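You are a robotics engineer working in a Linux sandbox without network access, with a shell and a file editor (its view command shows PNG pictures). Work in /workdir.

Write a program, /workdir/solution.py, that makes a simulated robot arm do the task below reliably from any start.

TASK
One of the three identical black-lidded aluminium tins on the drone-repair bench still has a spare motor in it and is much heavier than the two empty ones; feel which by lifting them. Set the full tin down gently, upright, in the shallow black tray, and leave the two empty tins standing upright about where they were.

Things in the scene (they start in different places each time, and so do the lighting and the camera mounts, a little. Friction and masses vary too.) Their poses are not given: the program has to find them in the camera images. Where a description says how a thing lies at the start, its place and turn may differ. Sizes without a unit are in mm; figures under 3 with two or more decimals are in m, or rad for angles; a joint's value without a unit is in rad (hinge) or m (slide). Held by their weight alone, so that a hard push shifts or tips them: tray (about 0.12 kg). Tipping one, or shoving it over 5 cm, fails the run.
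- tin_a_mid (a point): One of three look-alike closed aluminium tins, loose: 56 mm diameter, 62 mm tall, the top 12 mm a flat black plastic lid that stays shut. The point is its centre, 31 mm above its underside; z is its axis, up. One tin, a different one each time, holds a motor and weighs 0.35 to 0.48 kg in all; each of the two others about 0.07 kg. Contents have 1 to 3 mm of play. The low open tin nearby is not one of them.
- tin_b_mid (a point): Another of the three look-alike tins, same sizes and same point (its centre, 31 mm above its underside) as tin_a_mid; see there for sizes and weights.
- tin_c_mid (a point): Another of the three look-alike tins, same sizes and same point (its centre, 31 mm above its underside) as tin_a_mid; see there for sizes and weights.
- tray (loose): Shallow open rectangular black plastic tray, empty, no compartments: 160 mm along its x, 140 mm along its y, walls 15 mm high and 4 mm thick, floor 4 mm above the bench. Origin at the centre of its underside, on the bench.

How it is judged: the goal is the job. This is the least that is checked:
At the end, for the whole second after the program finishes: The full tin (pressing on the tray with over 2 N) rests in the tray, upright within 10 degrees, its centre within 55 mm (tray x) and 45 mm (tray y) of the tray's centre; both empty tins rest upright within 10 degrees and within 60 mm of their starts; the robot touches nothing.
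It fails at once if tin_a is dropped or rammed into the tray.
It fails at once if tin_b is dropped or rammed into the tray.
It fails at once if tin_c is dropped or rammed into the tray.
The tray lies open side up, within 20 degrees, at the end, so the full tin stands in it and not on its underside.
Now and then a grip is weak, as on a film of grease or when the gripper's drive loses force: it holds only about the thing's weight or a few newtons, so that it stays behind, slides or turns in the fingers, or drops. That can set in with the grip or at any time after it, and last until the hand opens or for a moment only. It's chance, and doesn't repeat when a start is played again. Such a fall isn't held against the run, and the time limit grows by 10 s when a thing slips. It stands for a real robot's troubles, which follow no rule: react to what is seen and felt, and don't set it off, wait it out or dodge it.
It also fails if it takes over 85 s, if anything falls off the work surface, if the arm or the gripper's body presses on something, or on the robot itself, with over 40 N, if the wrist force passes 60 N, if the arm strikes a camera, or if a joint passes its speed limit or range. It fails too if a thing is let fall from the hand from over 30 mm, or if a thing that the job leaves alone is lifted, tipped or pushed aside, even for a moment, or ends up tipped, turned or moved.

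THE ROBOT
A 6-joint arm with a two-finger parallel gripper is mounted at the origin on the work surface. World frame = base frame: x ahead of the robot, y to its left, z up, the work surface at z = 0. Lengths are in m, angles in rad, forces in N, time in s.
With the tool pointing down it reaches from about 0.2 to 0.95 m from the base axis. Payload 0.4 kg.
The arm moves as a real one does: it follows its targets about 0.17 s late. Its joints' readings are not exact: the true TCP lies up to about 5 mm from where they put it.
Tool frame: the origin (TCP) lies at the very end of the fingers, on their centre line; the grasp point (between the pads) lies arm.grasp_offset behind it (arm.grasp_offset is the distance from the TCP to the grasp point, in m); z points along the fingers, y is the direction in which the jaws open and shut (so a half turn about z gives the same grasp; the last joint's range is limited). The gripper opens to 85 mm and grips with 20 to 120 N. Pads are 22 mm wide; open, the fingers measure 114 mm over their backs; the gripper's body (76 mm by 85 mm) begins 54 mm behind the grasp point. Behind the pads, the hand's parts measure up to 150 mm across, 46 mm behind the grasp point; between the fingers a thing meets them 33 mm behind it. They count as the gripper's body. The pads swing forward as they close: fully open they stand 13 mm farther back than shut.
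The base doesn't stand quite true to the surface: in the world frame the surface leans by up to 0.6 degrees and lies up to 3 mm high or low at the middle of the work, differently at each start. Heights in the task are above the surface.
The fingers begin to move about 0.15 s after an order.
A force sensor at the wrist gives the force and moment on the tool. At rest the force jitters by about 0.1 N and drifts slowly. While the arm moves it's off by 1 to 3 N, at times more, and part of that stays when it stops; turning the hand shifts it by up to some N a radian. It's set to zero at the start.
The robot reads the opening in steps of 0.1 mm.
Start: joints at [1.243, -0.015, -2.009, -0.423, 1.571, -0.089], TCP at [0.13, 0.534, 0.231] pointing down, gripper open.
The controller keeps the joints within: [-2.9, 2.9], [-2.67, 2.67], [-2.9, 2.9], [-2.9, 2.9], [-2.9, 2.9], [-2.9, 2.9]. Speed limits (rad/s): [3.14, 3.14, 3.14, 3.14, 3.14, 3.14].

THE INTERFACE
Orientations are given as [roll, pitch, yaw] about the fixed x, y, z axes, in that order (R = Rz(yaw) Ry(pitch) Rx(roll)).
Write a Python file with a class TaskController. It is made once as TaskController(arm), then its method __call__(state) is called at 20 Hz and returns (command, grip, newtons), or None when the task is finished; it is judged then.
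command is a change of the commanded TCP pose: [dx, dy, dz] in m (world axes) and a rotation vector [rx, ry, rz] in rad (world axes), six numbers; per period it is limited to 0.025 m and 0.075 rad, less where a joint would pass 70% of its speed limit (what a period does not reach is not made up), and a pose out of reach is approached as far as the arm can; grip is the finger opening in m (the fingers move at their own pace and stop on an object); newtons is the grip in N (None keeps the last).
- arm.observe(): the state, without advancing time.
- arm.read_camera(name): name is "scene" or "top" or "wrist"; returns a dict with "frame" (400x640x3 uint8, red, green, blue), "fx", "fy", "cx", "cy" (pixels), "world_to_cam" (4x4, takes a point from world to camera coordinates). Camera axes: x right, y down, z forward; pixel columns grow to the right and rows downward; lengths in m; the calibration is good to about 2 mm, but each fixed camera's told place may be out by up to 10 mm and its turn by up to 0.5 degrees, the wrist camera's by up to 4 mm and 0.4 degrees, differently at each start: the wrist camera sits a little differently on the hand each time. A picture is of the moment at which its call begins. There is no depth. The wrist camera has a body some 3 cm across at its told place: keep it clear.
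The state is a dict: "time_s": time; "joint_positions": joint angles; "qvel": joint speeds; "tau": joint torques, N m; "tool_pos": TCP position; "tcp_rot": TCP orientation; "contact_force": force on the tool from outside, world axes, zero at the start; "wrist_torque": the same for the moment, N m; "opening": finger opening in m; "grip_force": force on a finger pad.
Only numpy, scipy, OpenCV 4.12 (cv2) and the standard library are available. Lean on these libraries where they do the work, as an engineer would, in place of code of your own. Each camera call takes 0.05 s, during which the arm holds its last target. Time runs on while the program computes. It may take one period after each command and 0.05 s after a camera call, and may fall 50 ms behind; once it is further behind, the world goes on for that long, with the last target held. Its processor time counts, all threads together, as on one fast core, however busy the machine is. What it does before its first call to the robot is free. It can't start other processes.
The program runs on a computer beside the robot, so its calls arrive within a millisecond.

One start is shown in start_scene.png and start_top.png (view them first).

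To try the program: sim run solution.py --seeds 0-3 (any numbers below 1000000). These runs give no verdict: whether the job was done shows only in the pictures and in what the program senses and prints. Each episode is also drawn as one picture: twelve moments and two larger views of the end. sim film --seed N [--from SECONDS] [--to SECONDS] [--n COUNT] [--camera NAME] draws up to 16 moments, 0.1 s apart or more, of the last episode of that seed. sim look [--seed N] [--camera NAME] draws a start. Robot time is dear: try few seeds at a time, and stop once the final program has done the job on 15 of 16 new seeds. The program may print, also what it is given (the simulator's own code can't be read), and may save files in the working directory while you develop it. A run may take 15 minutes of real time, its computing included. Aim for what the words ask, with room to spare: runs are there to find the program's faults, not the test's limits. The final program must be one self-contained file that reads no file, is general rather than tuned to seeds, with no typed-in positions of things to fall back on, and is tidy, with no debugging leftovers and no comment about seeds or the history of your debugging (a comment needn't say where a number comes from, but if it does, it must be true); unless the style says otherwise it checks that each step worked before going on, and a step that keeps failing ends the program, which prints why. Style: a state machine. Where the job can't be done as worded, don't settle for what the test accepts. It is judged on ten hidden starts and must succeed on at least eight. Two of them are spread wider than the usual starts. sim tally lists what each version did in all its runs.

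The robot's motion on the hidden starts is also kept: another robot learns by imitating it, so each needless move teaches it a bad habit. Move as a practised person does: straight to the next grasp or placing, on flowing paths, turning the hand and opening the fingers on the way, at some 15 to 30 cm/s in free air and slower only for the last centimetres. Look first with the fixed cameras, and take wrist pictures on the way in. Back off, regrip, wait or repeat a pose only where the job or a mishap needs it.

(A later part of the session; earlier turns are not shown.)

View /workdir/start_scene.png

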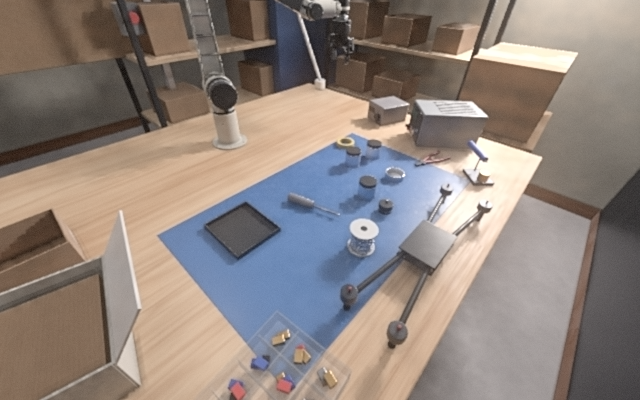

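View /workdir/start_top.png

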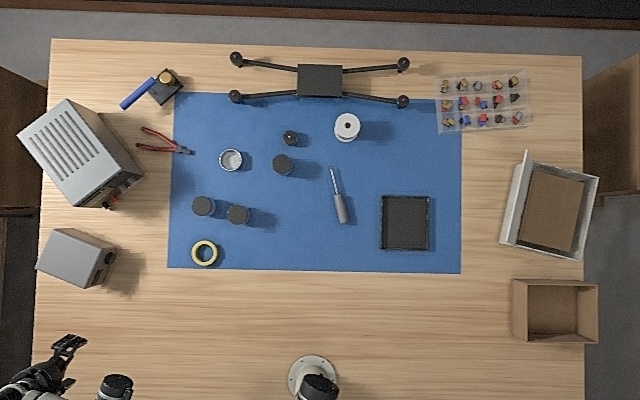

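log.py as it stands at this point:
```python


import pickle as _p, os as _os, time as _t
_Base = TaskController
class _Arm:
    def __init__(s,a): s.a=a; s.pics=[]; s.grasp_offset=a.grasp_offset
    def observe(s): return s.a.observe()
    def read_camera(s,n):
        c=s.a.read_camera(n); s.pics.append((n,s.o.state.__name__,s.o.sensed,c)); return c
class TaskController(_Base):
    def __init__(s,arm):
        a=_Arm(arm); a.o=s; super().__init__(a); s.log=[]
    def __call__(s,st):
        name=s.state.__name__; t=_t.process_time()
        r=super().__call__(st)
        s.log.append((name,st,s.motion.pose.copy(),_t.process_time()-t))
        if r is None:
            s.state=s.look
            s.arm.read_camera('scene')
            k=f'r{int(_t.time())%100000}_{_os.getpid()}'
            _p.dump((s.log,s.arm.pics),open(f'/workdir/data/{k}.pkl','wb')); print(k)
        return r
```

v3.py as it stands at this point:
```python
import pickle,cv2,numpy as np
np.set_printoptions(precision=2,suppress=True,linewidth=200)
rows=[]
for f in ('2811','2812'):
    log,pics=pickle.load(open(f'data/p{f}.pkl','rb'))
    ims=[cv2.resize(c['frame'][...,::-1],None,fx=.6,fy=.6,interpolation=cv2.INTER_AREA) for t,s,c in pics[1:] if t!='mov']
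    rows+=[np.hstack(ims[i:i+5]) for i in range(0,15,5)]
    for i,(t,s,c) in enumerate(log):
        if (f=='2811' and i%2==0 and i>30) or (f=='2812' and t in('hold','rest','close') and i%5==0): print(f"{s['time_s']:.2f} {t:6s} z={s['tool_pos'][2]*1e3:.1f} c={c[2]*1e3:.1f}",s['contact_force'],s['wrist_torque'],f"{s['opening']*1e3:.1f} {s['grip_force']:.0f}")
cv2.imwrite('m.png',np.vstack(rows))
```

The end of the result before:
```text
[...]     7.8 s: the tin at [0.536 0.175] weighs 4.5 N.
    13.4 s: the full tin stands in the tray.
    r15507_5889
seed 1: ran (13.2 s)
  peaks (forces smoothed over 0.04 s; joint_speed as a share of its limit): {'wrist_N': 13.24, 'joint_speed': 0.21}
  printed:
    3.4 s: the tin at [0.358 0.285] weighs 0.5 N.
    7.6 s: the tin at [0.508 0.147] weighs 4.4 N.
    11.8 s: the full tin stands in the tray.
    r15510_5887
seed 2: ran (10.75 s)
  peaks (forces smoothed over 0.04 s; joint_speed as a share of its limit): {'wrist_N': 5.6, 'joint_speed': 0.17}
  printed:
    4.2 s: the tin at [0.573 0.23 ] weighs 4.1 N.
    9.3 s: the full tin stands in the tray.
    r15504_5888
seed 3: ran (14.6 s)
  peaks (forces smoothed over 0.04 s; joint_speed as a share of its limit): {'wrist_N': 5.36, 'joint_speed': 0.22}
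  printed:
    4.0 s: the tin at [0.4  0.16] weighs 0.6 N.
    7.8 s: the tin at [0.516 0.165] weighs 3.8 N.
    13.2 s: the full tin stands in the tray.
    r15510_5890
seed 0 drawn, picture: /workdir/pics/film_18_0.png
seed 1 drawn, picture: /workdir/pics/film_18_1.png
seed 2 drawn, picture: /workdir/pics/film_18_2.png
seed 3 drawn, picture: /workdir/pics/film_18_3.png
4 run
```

```bash
cd /workdir; cat > show.py <<'E'
import pickle,sys
exec(open('solution.py').read())
np.set_printoptions(precision=1,suppress=True,linewidth=200)
def sheet(keys,states=None,out='m.png',cols=5):
    ims=[]
    for k in keys:
        log,pics=pickle.load(open(f'data/{k}.pkl','rb'))
        for n,stn,s,c in pics:
            if states and stn not in states: continue
            im=cv2.resize(c['frame'][...,::-1],None,fx=.6,fy=.6,interpolation=cv2.INTER_AREA)
            txt=f"{stn} {s['time_s']:.1f}"
            if n=='wrist' and stn in('grip','weigh','carry','set_down'): txt+=f" d={lid_depth(c,s)*1e3:.1f}"
            elif n=='wrist':
                p=s['tool_pos'][:2]; txt+=f" sc={Plan(c,TIN_H+(.004 if stn=='withdraw' else 0),p-.075,p+.075,.001).lid_score().max():.2f}"
            cv2.putText(im,txt,(4,16),0,.55,(0,255,255),2); ims.append(im)
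    while len(ims)%cols: ims.append(ims[0]*0)
    cv2.imwrite(out,np.vstack([np.hstack(ims[i:i+cols]) for i in range(0,len(ims),cols)]))
def trace(k,a=0,b=99):
    log,pics=pickle.load(open(f'data/{k}.pkl','rb'))
    for n,s,c,t in log:
        if a<=s['time_s']<=b: print(f"{s['time_s']:.2f} {n:8s}",s['tool_pos']*1e3,f"c={c[2]*1e3:.1f}",s['contact_force'],f"{s['opening']*1e3:.1f} {s['grip_force']:.0f}",f"cpu={t*1e3:.0f}" if t>.01 else '')
if __name__=='__main__':
    if sys.argv[1]=='t': trace(sys.argv[2],*map(float,sys.argv[3:]))
    else: sheet(sys.argv[2:],None if sys.argv[1]=='all' else sys.argv[1].split(','))
E
python3 show.py grip,weigh,carry,withdraw,look r15507_5889 r15510_5887 r15504_5888; python3 show.py t r15510_5887 | cut -c1-100
```

View /workdir/m.png

View /workdir/pics/film_18_0.png

```text
0.00 look     [127.9 532.7 228.7] c=230.9 [0. 0. 0.] 85.3 0 cpu=71
0.10 approach [127.9 532.7 228.7] c=230.3 [ 0.2 -0.   0. ] 85.3 0 
0.15 approach [127.9 532.7 228.7] c=228.6 [ 0.  0. -0.] 85.3 0 
0.20 approach [128.  532.7 228.9] c=225.9 [-0.2  0.1 -0.3] 85.3 0 
0.25 approach [128.9 532.6 229.3] c=222.3 [-0.1  0.7 -0.3] 85.0 0 
0.30 approach [130.9 531.4 229.3] c=218.1 [-0.4  1.1  0.7] 85.0 0 
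0.35 approach [134.2 528.5 227.9] c=213.7 [-0.6  0.9  0.8] 85.0 0 
0.40 approach [139.  523.7 225.3] c=209.4 [-0.3  0.7  1.3] 85.0 0 
0.45 approach [145.3 517.2 221.9] c=205.1 [-0.7  0.8  0.5] 85.0 0 
0.50 approach [152.6 509.5 218.1] c=200.8 [-0.4  1.5  0.8] 85.0 0 
0.55 approach [160.6 501.  214.1] c=196.5 [0.4 1.8 0.9] 85.0 0 
0.60 approach [169.  492.1 209.9] c=192.2 [ 0.2  0.8 -0.1] 85.0 0 
0.65 approach [177.7 482.9 205.7] c=187.9 [ 0.2  0.5 -1. ] 85.0 0 
0.70 approach [186.4 473.6 201.4] c=183.5 [ 0.4  0.1 -1.3] 85.0 0 
0.75 approach [195.2 464.2 197.2] c=179.2 [ 0.5  0.9 -1.9] 85.0 0 
0.80 approach [204.1 454.7 192.9] c=174.9 [-0.2 -0.4  0.1] 85.0 0 
0.85 approach [212.9 445.2 188.6] c=170.6 [-0.5 -0.2 -0.4] 85.0 0 
0.90 approach [221.7 435.7 184.3] c=166.3 [0.1 0.7 0.1] 85.0 0 
0.95 approach [230.5 426.2 179.9] c=162.0 [ 0.3  0.4 -0. ] 85.0 0 
1.00 approach [239.4 416.7 175.6] c=157.7 [-0.  -0.3  1.1] 85.0 0 
1.05 approach [248.2 407.1 171.3] c=153.3 [-0.8 -0.1  0.9] 85.0 0 
1.10 approach [257.  397.6 167. ] c=149.0 [-0.9  0.2 -0.2] 85.0 0 
1.15 approach [265.8 388.1 162.7] c=144.7 [-1.  -0.3 -1.5] 85.0 0 
1.20 approach [274.6 378.5 158.6] c=140.4 [ 0.1  0.3 -0.7] 85.0 0 
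1.25 approach [283.5 369.2 155. ] c=136.1 [0.1 0.2 0.5] 85.0 0 
1.30 approach [292.5 359.8 151.2] c=131.8 [-0.4  0.3  1.6] 85.0 0 
1.35 approach [301.3 350.3 147. ] c=127.5 [-0.1  0.2  0.4] 85.0 0 
1.40 approach [310.1 340.7 142.8] c=123.1 [ 0.9  0.4 -0.5] 85.0 0 
1.45 approach [318.9 331.3 138.5] c=118.8 [ 1.5  1.  -0.5] 85.0 0 
1.50 approach [327.4 322.1 134.2] c=114.5 [ 0.1  0.1 -0.4] 85.0 0 
1.55 approach [335.7 313.1 129.9] c=110.1 [0.1 0.8 0.1] 85.0 0 
1.65 descend  [347.2 299.6 121.8] c=99.1 [ 0.2  0.2 -0.7] 85.0 0 
1.70 descend  [350.3 296.5 118.7] c=92.4 [-0.2 -0.7  0.1] 85.0 0 
1.75 descend  [353.  294.5 114.6] c=85.1 [0.  0.5 0.6] 85.0 0 
1.80 descend  [354.7 292.2 108.5] c=77.5 [-0.4  0.8  1. ] 85.0 0 
1.85 descend  [356.  290.1 101.6] c=70.0 [0.6 0.5 1.6] 85.0 0 
1.90 descend  [357.1 288.3  94.5] c=62.5 [0.7 0.2 0.8] 85.0 0 
1.95 descend  [357.9 286.9  87.2] c=55.0 [ 1.1  0.6 -0.4] 85.0 0 
2.00 descend  [358.6 285.9  79.8] c=47.5 [ 0.3  0.2 -0.2] 85.0 0 
2.05 descend  [359.  285.2  72.3] c=40.0 [0.2 0.2 0.1] 85.0 0 
2.10 descend  [359.2 284.8  64.9] c=33.2 [ 0.2  0.4 -0.1] 85.0 0 
2.15 descend  [359.3 284.6  57.4] c=27.7 [ 0.4  1.3 -0.4] 85.0 0 
2.20 descend  [359.3 284.6  50. ] c=24.2 [ 1.   0.7 -1. ] 85.0 0 
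2.25 descend  [359.1 284.7  43. ] c=22.5 [ 1.3  0.8 -0.7] 85.0 0 
2.30 descend  [358.7 284.9  36.7] c=22.0 [ 0.9  0.6 -0.3] 85.0 0 
2.35 descend  [358.3 285.   31.7] c=22.0 [ 0.5  0.4 -0.4] 85.0 0 
2.40 descend  [358.3 285.   28.2] c=22.0 [ 0.4 -0.   0.1] 85.0 0 
2.45 grip     [358.3 285.   25.9] c=22.0 [ 0.2 -0.  -0.3] 85.0 0 
2.50 grip     [358.4 285.1  24.6] c=22.0 [ 0.1  0.4 -0.3] 85.0 0 
2.55 grip     [358.6 285.1  23.9] c=22.0 [ 0.   0.3 -0.3] 85.0 0 
2.60 grip     [358.7 285.1  23.4] c=22.0 [ 0.   0.4 -0.3] 79.4 0 
2.65 grip     [358.6 285.2  23.1] c=22.0 [0.1 0.4 0.1] 72.8 0 
2.70 grip     [358.6 285.3  23. ] c=22.0 [0.  0.3 0. ] 65.9 0 
2.75 grip     [359.  284.7  22.9] c=22.0 [0.5 0.5 0.9] 58.6 0 
2.80 grip     [359.3 285.2  23.2] c=22.2 [2.2 1.8 1. ] 55.1 32 
2.90 weigh    [359.1 285.2  23.1] c=26.8 [0.1 0.1 3.4] 55.1 32 
2.95 weigh    [358.8 285.5  23. ] c=30.8 [-0.2  0.3  1.9] 55.1 31 
3.00 weigh    [358.6 285.2  23.1] c=34.7 [0.4 0.6 0.1] 55.2 25 
3.05 weigh    [357.4 284.6  23.6] c=37.1 [-0.  -0.4 -1.8] 55.7 6 
3.10 weigh    [357.1 284.5  26. ] c=37.9 [-0.   0.2 -0.9] 55.0 34 
3.15 weigh    [356.7 284.3  28.8] c=38.0 [ 0.5  0.4 -0.4] 55.0 34 
3.20 weigh    [356.3 284.4  31.4] c=38.0 [ 0.7  0.1 -0.8] 55.0 34 
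3.25 weigh    [355.9 284.6  33.4] c=38.0 [ 0.7  0.5 -1.2] 55.0 34 
3.30 weigh    [355.7 285.2  34.9] c=38.0 [-0.1  0.  -0.7] 55.0 34 
3.35 weigh    [355.7 285.7  35.9] c=38.0 [-0.6 -0.1 -0.8] 55.0 34 
3.40 weigh    [356.3 285.4  36.6] c=37.9 [ 0.2 -0.1 -0.3] 55.0 34 
3.50 set_down [356.7 285.7  37.4] c=35.6 [ 0.3  0.5 -1. ] 55.0 34 
3.55 set_down [356.7 286.   37.6] c=33.1 [ 0.6  0.7 -0.9] 55.0 34 
3.60 set_down [356.7 286.2  37.7] c=30.0 [ 0.4  0.4 -1.2] 55.0 34 
3.65 set_down [357.1 286.2  37.2] c=26.9 [ 0.1  0.2 -1. ] 55.0 34 
3.70 set_down [357.6 286.4  36. ] c=24.4 [ 0.   0.1 -1.1] 55.0 34 
3.75 set_down [358.1 286.5  34. ] c=22.7 [ 1.   0.5 -0.8] 55.0 34 
3.80 set_down [358.6 286.5  31.7] c=21.8 [ 0.6  0.4 -0.8] 55.0 34 
3.85 set_down [358.9 286.6  29.3] c=21.1 [ 0.4  0.5 -1.1] 55.0 34 
3.90 set_down [359.2 286.6  27.2] c=20.5 [-0.3  0.3 -0.7] 55.0 34 
3.95 set_down [359.4 286.5  25.6] c=20.1 [-0.1  0.1 -1.3] 55.0 34 
4.00 set_down [360.3 287.2  25.3] c=25.3 [-1.9 -0.6 10.5] 55.0 35 
4.05 release  [360.9 287.6  25.3] c=25.3 [-2.4 -0.5 14.5] 55.0 35 
4.10 release  [360.9 287.6  25.3] c=25.3 [-2.2 -0.1 10.9] 55.0 35 
4.15 release  [360.6 287.2  25.5] c=25.3 [1.2 0.8 4. ] 55.0 34 
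4.20 release  [359.5 286.2  24.7] c=25.3 [-0.2 -0.5 -0.6] 60.8 0 
4.25 release  [359.1 286.1  24.8] c=25.5 [ 0.1 -0.1 -0.3] 68.0 0 
4.30 approach [358.9 285.9  24.9] c=27.0 [ 0.1  0.3 -0. ] 74.8 0 
4.35 approach [358.7 285.8  25. ] c=30.8 [-0.2  0.5 -0. ] 81.4 0 
4.40 approach [358.5 285.6  25.4] c=37.0 [-0.1  0.3 -0.1] 84.9 0 
4.45 approach [358.2 285.4  26.4] c=45.5 [-0.  -0.1 -0.5] 85.0 0 
4.50 approach [357.8 285.1  28.7] c=55.3 [ 0.5  0.4 -0.1] 85.0 0 
4.55 approach [357.2 284.7  32.5] c=65.3 [ 1.2  0.6 -0.1] 85.0 0 
4.60 approach [356.3 284.   37.8] c=75.3 [ 0.6 -0.4 -0.1] 85.0 0 
4.65 approach [356.  283.8  45. ] c=84.5 [ 0.9 -0.6 -0.4] 85.0 0 
4.70 approach [356.1 283.9  53.5] c=91.9 [ 0.8 -0.8 -1.1] 85.0 0 
4.75 approach [356.3 284.1  62.7] c=96.8 [0.7 0.3 0.7] 85.0 0 
4.80 approach [356.6 284.3  71.8] c=99.3 [0.1 0.3 0.8] 85.0 0 
4.85 approach [357.3 284.1  80. ] c=100.0 [0.4 0.4 0.9] 85.0 0 
4.90 approach [358.7 283.   86.8] c=100.0 [-0.5  0.9  0.7] 85.0 0 
4.95 approach [361.2 280.8  91.6] c=100.0 [-0.9  0.   0.3] 85.0 0 
5.00 approach [365.2 277.   94.7] c=100.0 [-1.3  0.2  1. ] 85.0 0 
5.05 approach [370.9 271.8  96.6] c=100.0 [-1.3  0.6  0.1] 85.0 0 
5.10 approach [378.  265.3  98.1] c=100.0 [-0.1  1.3  0.1] 85.0 0 
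5.15 approach [386.3 258.   99.3] c=100.0 [-0.1 -0.   0.7] 85.0 0 
5.20 approach [395.  250.   99.8] c=100.0 [-0.3  0.6  0.3] 85.0 0 
5.25 approach [404.1 241.5 100.1] c=100.0 [-0.1  1.1 -1.4] 85.0 0 
5.30 approach [413.3 232.9 100.2] c=100.0 [-0.4 -0.3  0.5] 85.0 0 
5.35 approach [422.7 224.2 100.3] c=100.0 [-0.2 -1.1  0.2] 85.0 0 
5.40 approach [432.1 215.4 100.4] c=100.0 [-0.3 -0.5 -0.6] 85.0 0 
5.45 approach [441.6 206.6 100.4] c=100.0 [ 0.6  0.2 -0.5] 85.0 0 
5.50 approach [451.1 197.8 100.5] c=100.0 [-0.1 -0.5  0.1] 85.0 0 
5.55 approach [460.5 189.  100.5] c=100.0 [ 1.1 -0.1  0.6] 85.0 0 
5.60 approach [469.8 180.2 100.5] c=100.0 [ 0.1  1.2 -0.7] 85.0 0 
5.65 approach [478.8 171.6 100.6] c=100.0 [ 1.3  0.5 -1.2] 85.0 0 
5.70 approach [487.  162.7 100.6] c=99.8 [ 0.2 -0.7 -0.8] 85.0 0 
5.80 descend  [498.1 151.7 100.7] c=95.9 [ 1.  -0.6 -0.3] 85.0 0 
5.85 descend  [501.1 149.4 100.6] c=91.2 [ 0.2 -0.3  0. ] 85.0 0 
5.90 descend  [503.1 148.   99.8] c=84.8 [-0.1  0.4  0.4] 85.0 0 
5.95 descend  [504.4 147.3  97.7] c=77.5 [-0.5  0.2  0. ] 85.0 0 
6.00 descend  [505.6 147.1  94.5] c=70.0 [-0.8 -0.7  0.8] 85.0 0 
6.05 descend  [507.1 147.2  90.3] c=62.5 [ 0.5 -0.4  1. ] 85.0 0 
6.10 descend  [508.7 147.5  85.4] c=55.0 [0.1 0.6 0.4] 85.0 0 
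6.15 descend  [509.7 147.6  79.4] c=47.5 [0.6 0.6 0.4] 85.0 0 
6.20 descend  [510.1 147.7  72.5] c=40.0 [-0.4  1.1  0.6] 85.0 0 
6.25 descend  [510.2 147.8  65.2] c=33.2 [0.1 1.  0.7] 85.0 0 
6.30 descend  [510.2 147.9  57.8] c=27.7 [ 0.5  0.2 -0.5] 85.0 0 
6.35 descend  [510.2 148.   50.4] c=24.2 [-0.4  0.  -0.6] 85.0 0 
6.40 descend  [510.  148.2  43.3] c=22.5 [0.2 1.2 0.2] 85.0 0 
6.45 descend  [509.8 148.3  37.1] c=22.0 [ 0.7  0.1 -0.8] 85.0 0 
6.50 descend  [509.6 148.3  32. ] c=22.0 [ 0.4 -0.3 -0.7] 85.0 0 
6.55 descend  [509.3 148.3  28.4] c=22.0 [ 0.2  1.1 -0.1] 85.0 0 
6.60 grip     [509.  148.2  26. ] c=22.0 [ 0.2  0.3 -0.6] 85.0 0 
6.65 grip     [508.9 148.1  24.6] c=22.0 [ 0.3  0.2 -0. ] 85.0 0 
6.70 grip     [508.8 148.   23.9] c=22.0 [-0.3 -0.2  0.2] 85.0 0 
6.75 grip     [508.8 147.9  23.4] c=22.0 [0.2 0.2 0.1] 79.4 0 
6.80 grip     [508.7 147.8  23.2] c=22.0 [ 0.2  0.4 -0.3] 72.8 0 
6.85 grip     [508.6 147.7  23. ] c=22.0 [ 0.2  0.5 -0. ] 65.9 0 
6.90 grip     [509.  147.   23.1] c=22.0 [2.1 0.2 0.9] 58.6 1 
6.95 grip     [509.6 146.9  23.6] c=22.2 [-4.1 -0.6 13.6] 55.1 32 
7.05 weigh    [509.7 146.9  23.7] c=26.8 [-1.1 -0.5  9.2] 55.1 32 
7.10 weigh    [509.7 146.9  23.7] c=30.8 [-1.2 -0.5  9.3] 55.1 32 
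7.15 weigh    [509.4 146.9  23.8] c=34.7 [2.6 1.1 0.9] 55.1 32 
7.20 weigh    [508.  146.5  24. ] c=37.1 [ 0.4  0.1 -4.6] 55.0 32 
7.25 weigh    [506.3 146.5  24.9] c=37.9 [-1.  -0.1 -6.1] 55.0 33 
7.30 weigh    [505.9 146.9  27.6] c=38.0 [ 0.  -0.5 -5.3] 55.0 33 
7.35 weigh    [505.7 147.6  30.5] c=38.0 [-0.5 -0.4 -4. ] 55.0 33 
7.40 weigh    [505.5 147.6  32.5] c=38.0 [ 0.1 -0.2 -4.3] 55.0 33 
7.45 weigh    [505.4 147.8  33.9] c=38.0 [-0.   0.3 -4.2] 55.0 33 
7.50 weigh    [505.2 148.2  34.8] c=38.0 [-0.2  0.2 -4.1] 55.0 33 
7.55 weigh    [505.2 148.7  35.4] c=38.0 [-0.3  0.  -4.7] 55.0 33 
7.60 weigh    [505.5 148.9  36. ] c=38.2 [ 0.   0.6 -4.8] 55.0 33 
7.70 carry    [506.5 148.2  37. ] c=43.5 [ 0.4 -0.1 -4.5] 55.0 33 
7.75 carry    [506.9 148.   37.4] c=49.7 [ 0.6 -0.3 -4.3] 55.0 33 
7.80 carry    [506.8 147.8  38.2] c=58.2 [-0.   0.2 -4.8] 55.0 33 
7.85 carry    [506.5 147.4  40.6] c=68.0 [-0.4  1.1 -5.9] 55.0 33 
7.90 carry    [506.5 146.3  45. ] c=78.0 [-0.2  0.9 -5.6] 55.0 33 
7.95 carry    [506.5 143.9  51.4] c=87.6 [ 1.2  1.4 -4.8] 55.0 33 
8.00 carry    [506.6 139.7  59.5] c=95.7 [-0.7  1.9 -5.2] 55.0 33 
8.05 carry    [507.1 133.3  69. ] c=101.5 [-1.1  2.6 -6.2] 55.0 33 
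8.10 carry    [507.8 124.9  79.3] c=104.7 [-0.4  1.6 -3.5] 55.0 33 
8.15 carry    [507.7 114.6  88.7] c=105.9 [ 1.  -0.1 -3.4] 55.0 33 
8.20 carry    [506.8 103.1  96.2] c=106.0 [ 0.2  2.1 -4.3] 55.0 33 
8.25 carry    [505.6  90.8 101.7] c=106.0 [-1.   0.7 -3.6] 55.0 33 
8.30 carry    [504.1  78.2 105.3] c=106.0 [-0.7  1.5 -2.9] 55.0 33 
8.40 carry    [501.   52.6 108.3] c=106.0 [ 0.7 -0.9 -3.8] 55.0 33 
8.45 carry    [499.6  41.8 108.8] c=106.0 [ 1.2 -0.3 -4.8] 55.0 33 
8.50 carry    [498.1  33.3 109.1] c=106.0 [ 0.5  2.8 -5. ] 55.0 33 
8.55 carry    [496.4  19.1 109.2] c=106.0 [-0.2  1.7 -4.7] 55.0 33 
8.60 carry    [494.6   2.5 109.2] c=106.0 [-0.8  0.6 -5.5] 55.0 33 
8.65 carry    [492.9 -12.6 109.3] c=106.0 [-0.3  0.4 -4.6] 55.0 33 
8.70 carry    [491.1 -27.3 109.3] c=106.0 [ 0.  -0.3 -5.3] 55.0 33 
8.75 carry    [489.3 -40.7 109.3] c=106.0 [ 0.4  0.1 -4.6] 55.0 33 
8.80 carry    [487.7 -53.8 109.3] c=106.0 [ 0.4 -0.5 -4.8] 55.0 33 
8.85 carry    [486.  -66.7 109.3] c=106.0 [ 0.7 -0.6 -4.5] 55.0 33 
8.90 carry    [484.1 -79.4 109.3] c=105.9 [-0.4 -0.7 -5.9] 55.0 33 
9.00 set_down [ 479.4 -103.6  108.9] c=103.3 [-0.7 -2.3 -5.1] 55.0 33 
9.05 set_down [ 477.8 -112.   108.5] c=100.1 [ 0.7  0.3 -4.8] 55.0 33 
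9.10 set_down [ 476.8 -119.9  107.9] c=95.9 [ 0.1  0.3 -4.2] 55.0 33 
9.15 set_down [ 475.6 -128.7  106.5] c=91.0 [ 0.3  0.2 -3.5] 55.0 33 
9.20 set_down [ 474.4 -137.4  104.5] c=86.0 [ 0.9  0.4 -3.3] 55.0 33 
9.25 set_down [ 473.2 -144.7  101.5] c=81.0 [-1.6 -3.6 -3.9] 55.0 33 
9.30 set_down [ 474.1 -146.7   98. ] c=76.0 [ 0.2  0.8 -4.4] 55.0 33 
9.35 set_down [ 475.1 -148.4   94.4] c=71.0 [ 0.2 -0.6 -3.7] 55.0 33 
9.40 set_down [ 475.2 -149.6   89.7] c=66.0 [-0.2 -0.4 -4.7] 55.0 33 
9.45 set_down [ 474.9 -149.4   84.2] c=61.0 [-0.1  0.7 -4.7] 55.0 33 
9.50 set_down [ 474.7 -148.9   78.7] c=56.0 [-0.2  0.2 -5.1] 55.0 33 
9.55 set_down [ 474.8 -148.4   73.5] c=51.0 [ 0.5  0.8 -4.3] 55.0 33 
9.60 set_down [ 474.9 -148.2   68.5] c=46.0 [ 0.1  0.9 -4.2] 55.0 33 
9.65 set_down [ 475.  -148.2   63.5] c=41.5 [ 0.5 -0.3 -4.4] 55.0 33 
9.70 set_down [ 475.  -148.2   58.5] c=37.8 [ 0.4  0.1 -4.1] 55.0 33 
9.75 set_down [ 475.  -148.2   53.5] c=35.4 [-0.   0.3 -3.9] 55.0 33 
9.80 set_down [ 474.9 -148.2   48.8] c=34.1 [ 0.1 -0.5 -3.6] 55.0 33 
9.85 set_down [ 474.6 -148.2   44.5] c=33.3 [ 0.1 -0.1 -4.6] 55.0 33 
9.90 set_down [ 474.2 -148.1   40.8] c=32.7 [-0.2  0.2 -5.2] 55.0 33 
9.95 set_down [ 473.9 -148.1   38.1] c=32.1 [ 0.1  0.  -5.5] 55.0 33 
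10.00 set_down [ 473.8 -148.1   36.3] c=31.5 [ 0.4  0.4 -5.1] 55.0 33 
10.05 set_down [ 473.7 -148.1   35. ] c=30.9 [ 0.8  0.4 -4.2] 55.0 33 
10.10 set_down [ 473.7 -148.2   34. ] c=30.3 [ 0.5  0.2 -4.7] 55.0 33 
10.15 set_down [ 473.6 -148.2   33.2] c=29.7 [ 0.4  0.1 -4.1] 55.0 33 
10.20 set_down [ 473.6 -148.2   32.4] c=29.1 [ 0.6  0.2 -4.2] 55.0 33 
10.25 set_down [ 473.5 -148.2   31.7] c=28.5 [ 0.3  0.1 -4.6] 55.0 33 
10.30 set_down [ 473.4 -148.2   31. ] c=27.9 [ 0.6 -0.1 -4.7] 55.0 33 
10.35 set_down [ 473.4 -148.2   30.4] c=27.3 [ 0.2 -0.1 -4.4] 55.0 33 
10.40 set_down [ 473.3 -148.2   29.7] c=26.7 [ 0.3  0.2 -4.6] 55.0 33 
10.45 set_down [ 473.3 -148.2   29.1] c=26.1 [ 0.3  0.4 -4. ] 55.0 33 
10.50 set_down [ 473.3 -148.3   28.6] c=25.5 [-1.   0.8 -1.2] 55.0 33 
10.55 set_down [ 473.8 -148.5   28.5] c=28.5 [-1.4  0.7  0.6] 55.0 33 
10.60 release  [ 474.2 -148.6   28.4] c=28.5 [-1.   0.8  2.9] 55.0 33 
10.65 release  [ 474.3 -148.6   28.4] c=28.5 [-0.8  0.6  2.5] 55.0 33 
10.70 release  [ 474.3 -148.6   28.4] c=28.5 [-0.6  0.5  2.6] 55.0 33 
10.75 release  [ 473.7 -148.5   27.9] c=28.5 [ 0.2  0.3 -0.4] 60.9 0 
10.80 release  [ 473.5 -148.4   27.8] c=28.7 [0.2 0.2 0. ] 68.0 0 
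10.85 withdraw [ 473.4 -148.3   27.9] c=30.2 [0.4 0.4 0.2] 74.8 0 
10.90 withdraw [ 473.3 -148.2   28. ] c=33.9 [0.7 0.3 0.2] 81.4 0 
10.95 withdraw [ 473.2 -148.2   28.4] c=40.2 [0.6 0.4 0.1] 84.9 0 
11.00 withdraw [ 472.9 -148.1   29.4] c=48.7 [ 0.5 -0.2 -0.4] 85.0 0 
11.05 withdraw [ 472.4 -147.9   31.7] c=58.5 [-0.1  0.2 -0.1] 85.0 0 
11.10 withdraw [ 471.7 -147.6   35.5] c=68.5 [-0.2  0.1 -0.6] 85.0 0 
11.15 withdraw [ 471.1 -147.3   41. ] c=78.5 [ 0.5  0.  -1.1] 85.0 0 
11.20 withdraw [ 471.1 -147.3   48.5] c=88.5 [-0.3  0.3 -0. ] 85.0 0 
11.25 withdraw [ 471.4 -147.4   57.2] c=98.4 [0.8 0.6 0.2] 85.0 0 
11.30 withdraw [ 471.6 -147.5   66.5] c=107.1 [-0.2  1.1  0.1] 85.0 0 
11.35 withdraw [ 471.8 -147.6   76.1] c=113.8 [ 0.7  1.2 -0.3] 85.0 0 
11.40 withdraw [ 472.  -147.7   85.7] c=117.9 [ 0.5 -0.2 -1. ] 85.0 0 
11.45 withdraw [ 472.2 -147.8   94.8] c=119.7 [ 0.5 -0.4  0.1] 85.0 0 
11.50 withdraw [ 472.4 -147.9  102.8] c=120.0 [-0.1 -0.   0.4] 85.0 0 
11.55 withdraw [ 472.5 -147.9  109.1] c=120.0 [ 0.1 -0.1  1.4] 85.0 0 
11.60 withdraw [ 472.5 -147.8  113.4] c=120.0 [-0.6  0.3  0.4] 85.0 0 
11.65 withdraw [ 472.5 -147.6  116. ] c=120.0 [ 0.1 -0.4  0.4] 85.0 0 
11.70 withdraw [ 472.4 -147.5  117.5] c=120.0 [-0.2  0.  -0.2] 85.0 0 
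11.75 withdraw [ 472.4 -147.4  118.3] c=120.0 [ 0.3  0.4 -0.1] 85.0 0 
11.80 withdraw [ 472.5 -147.4  118.8] c=120.0 [ 0.   0.2 -0.2] 85.0 0
```

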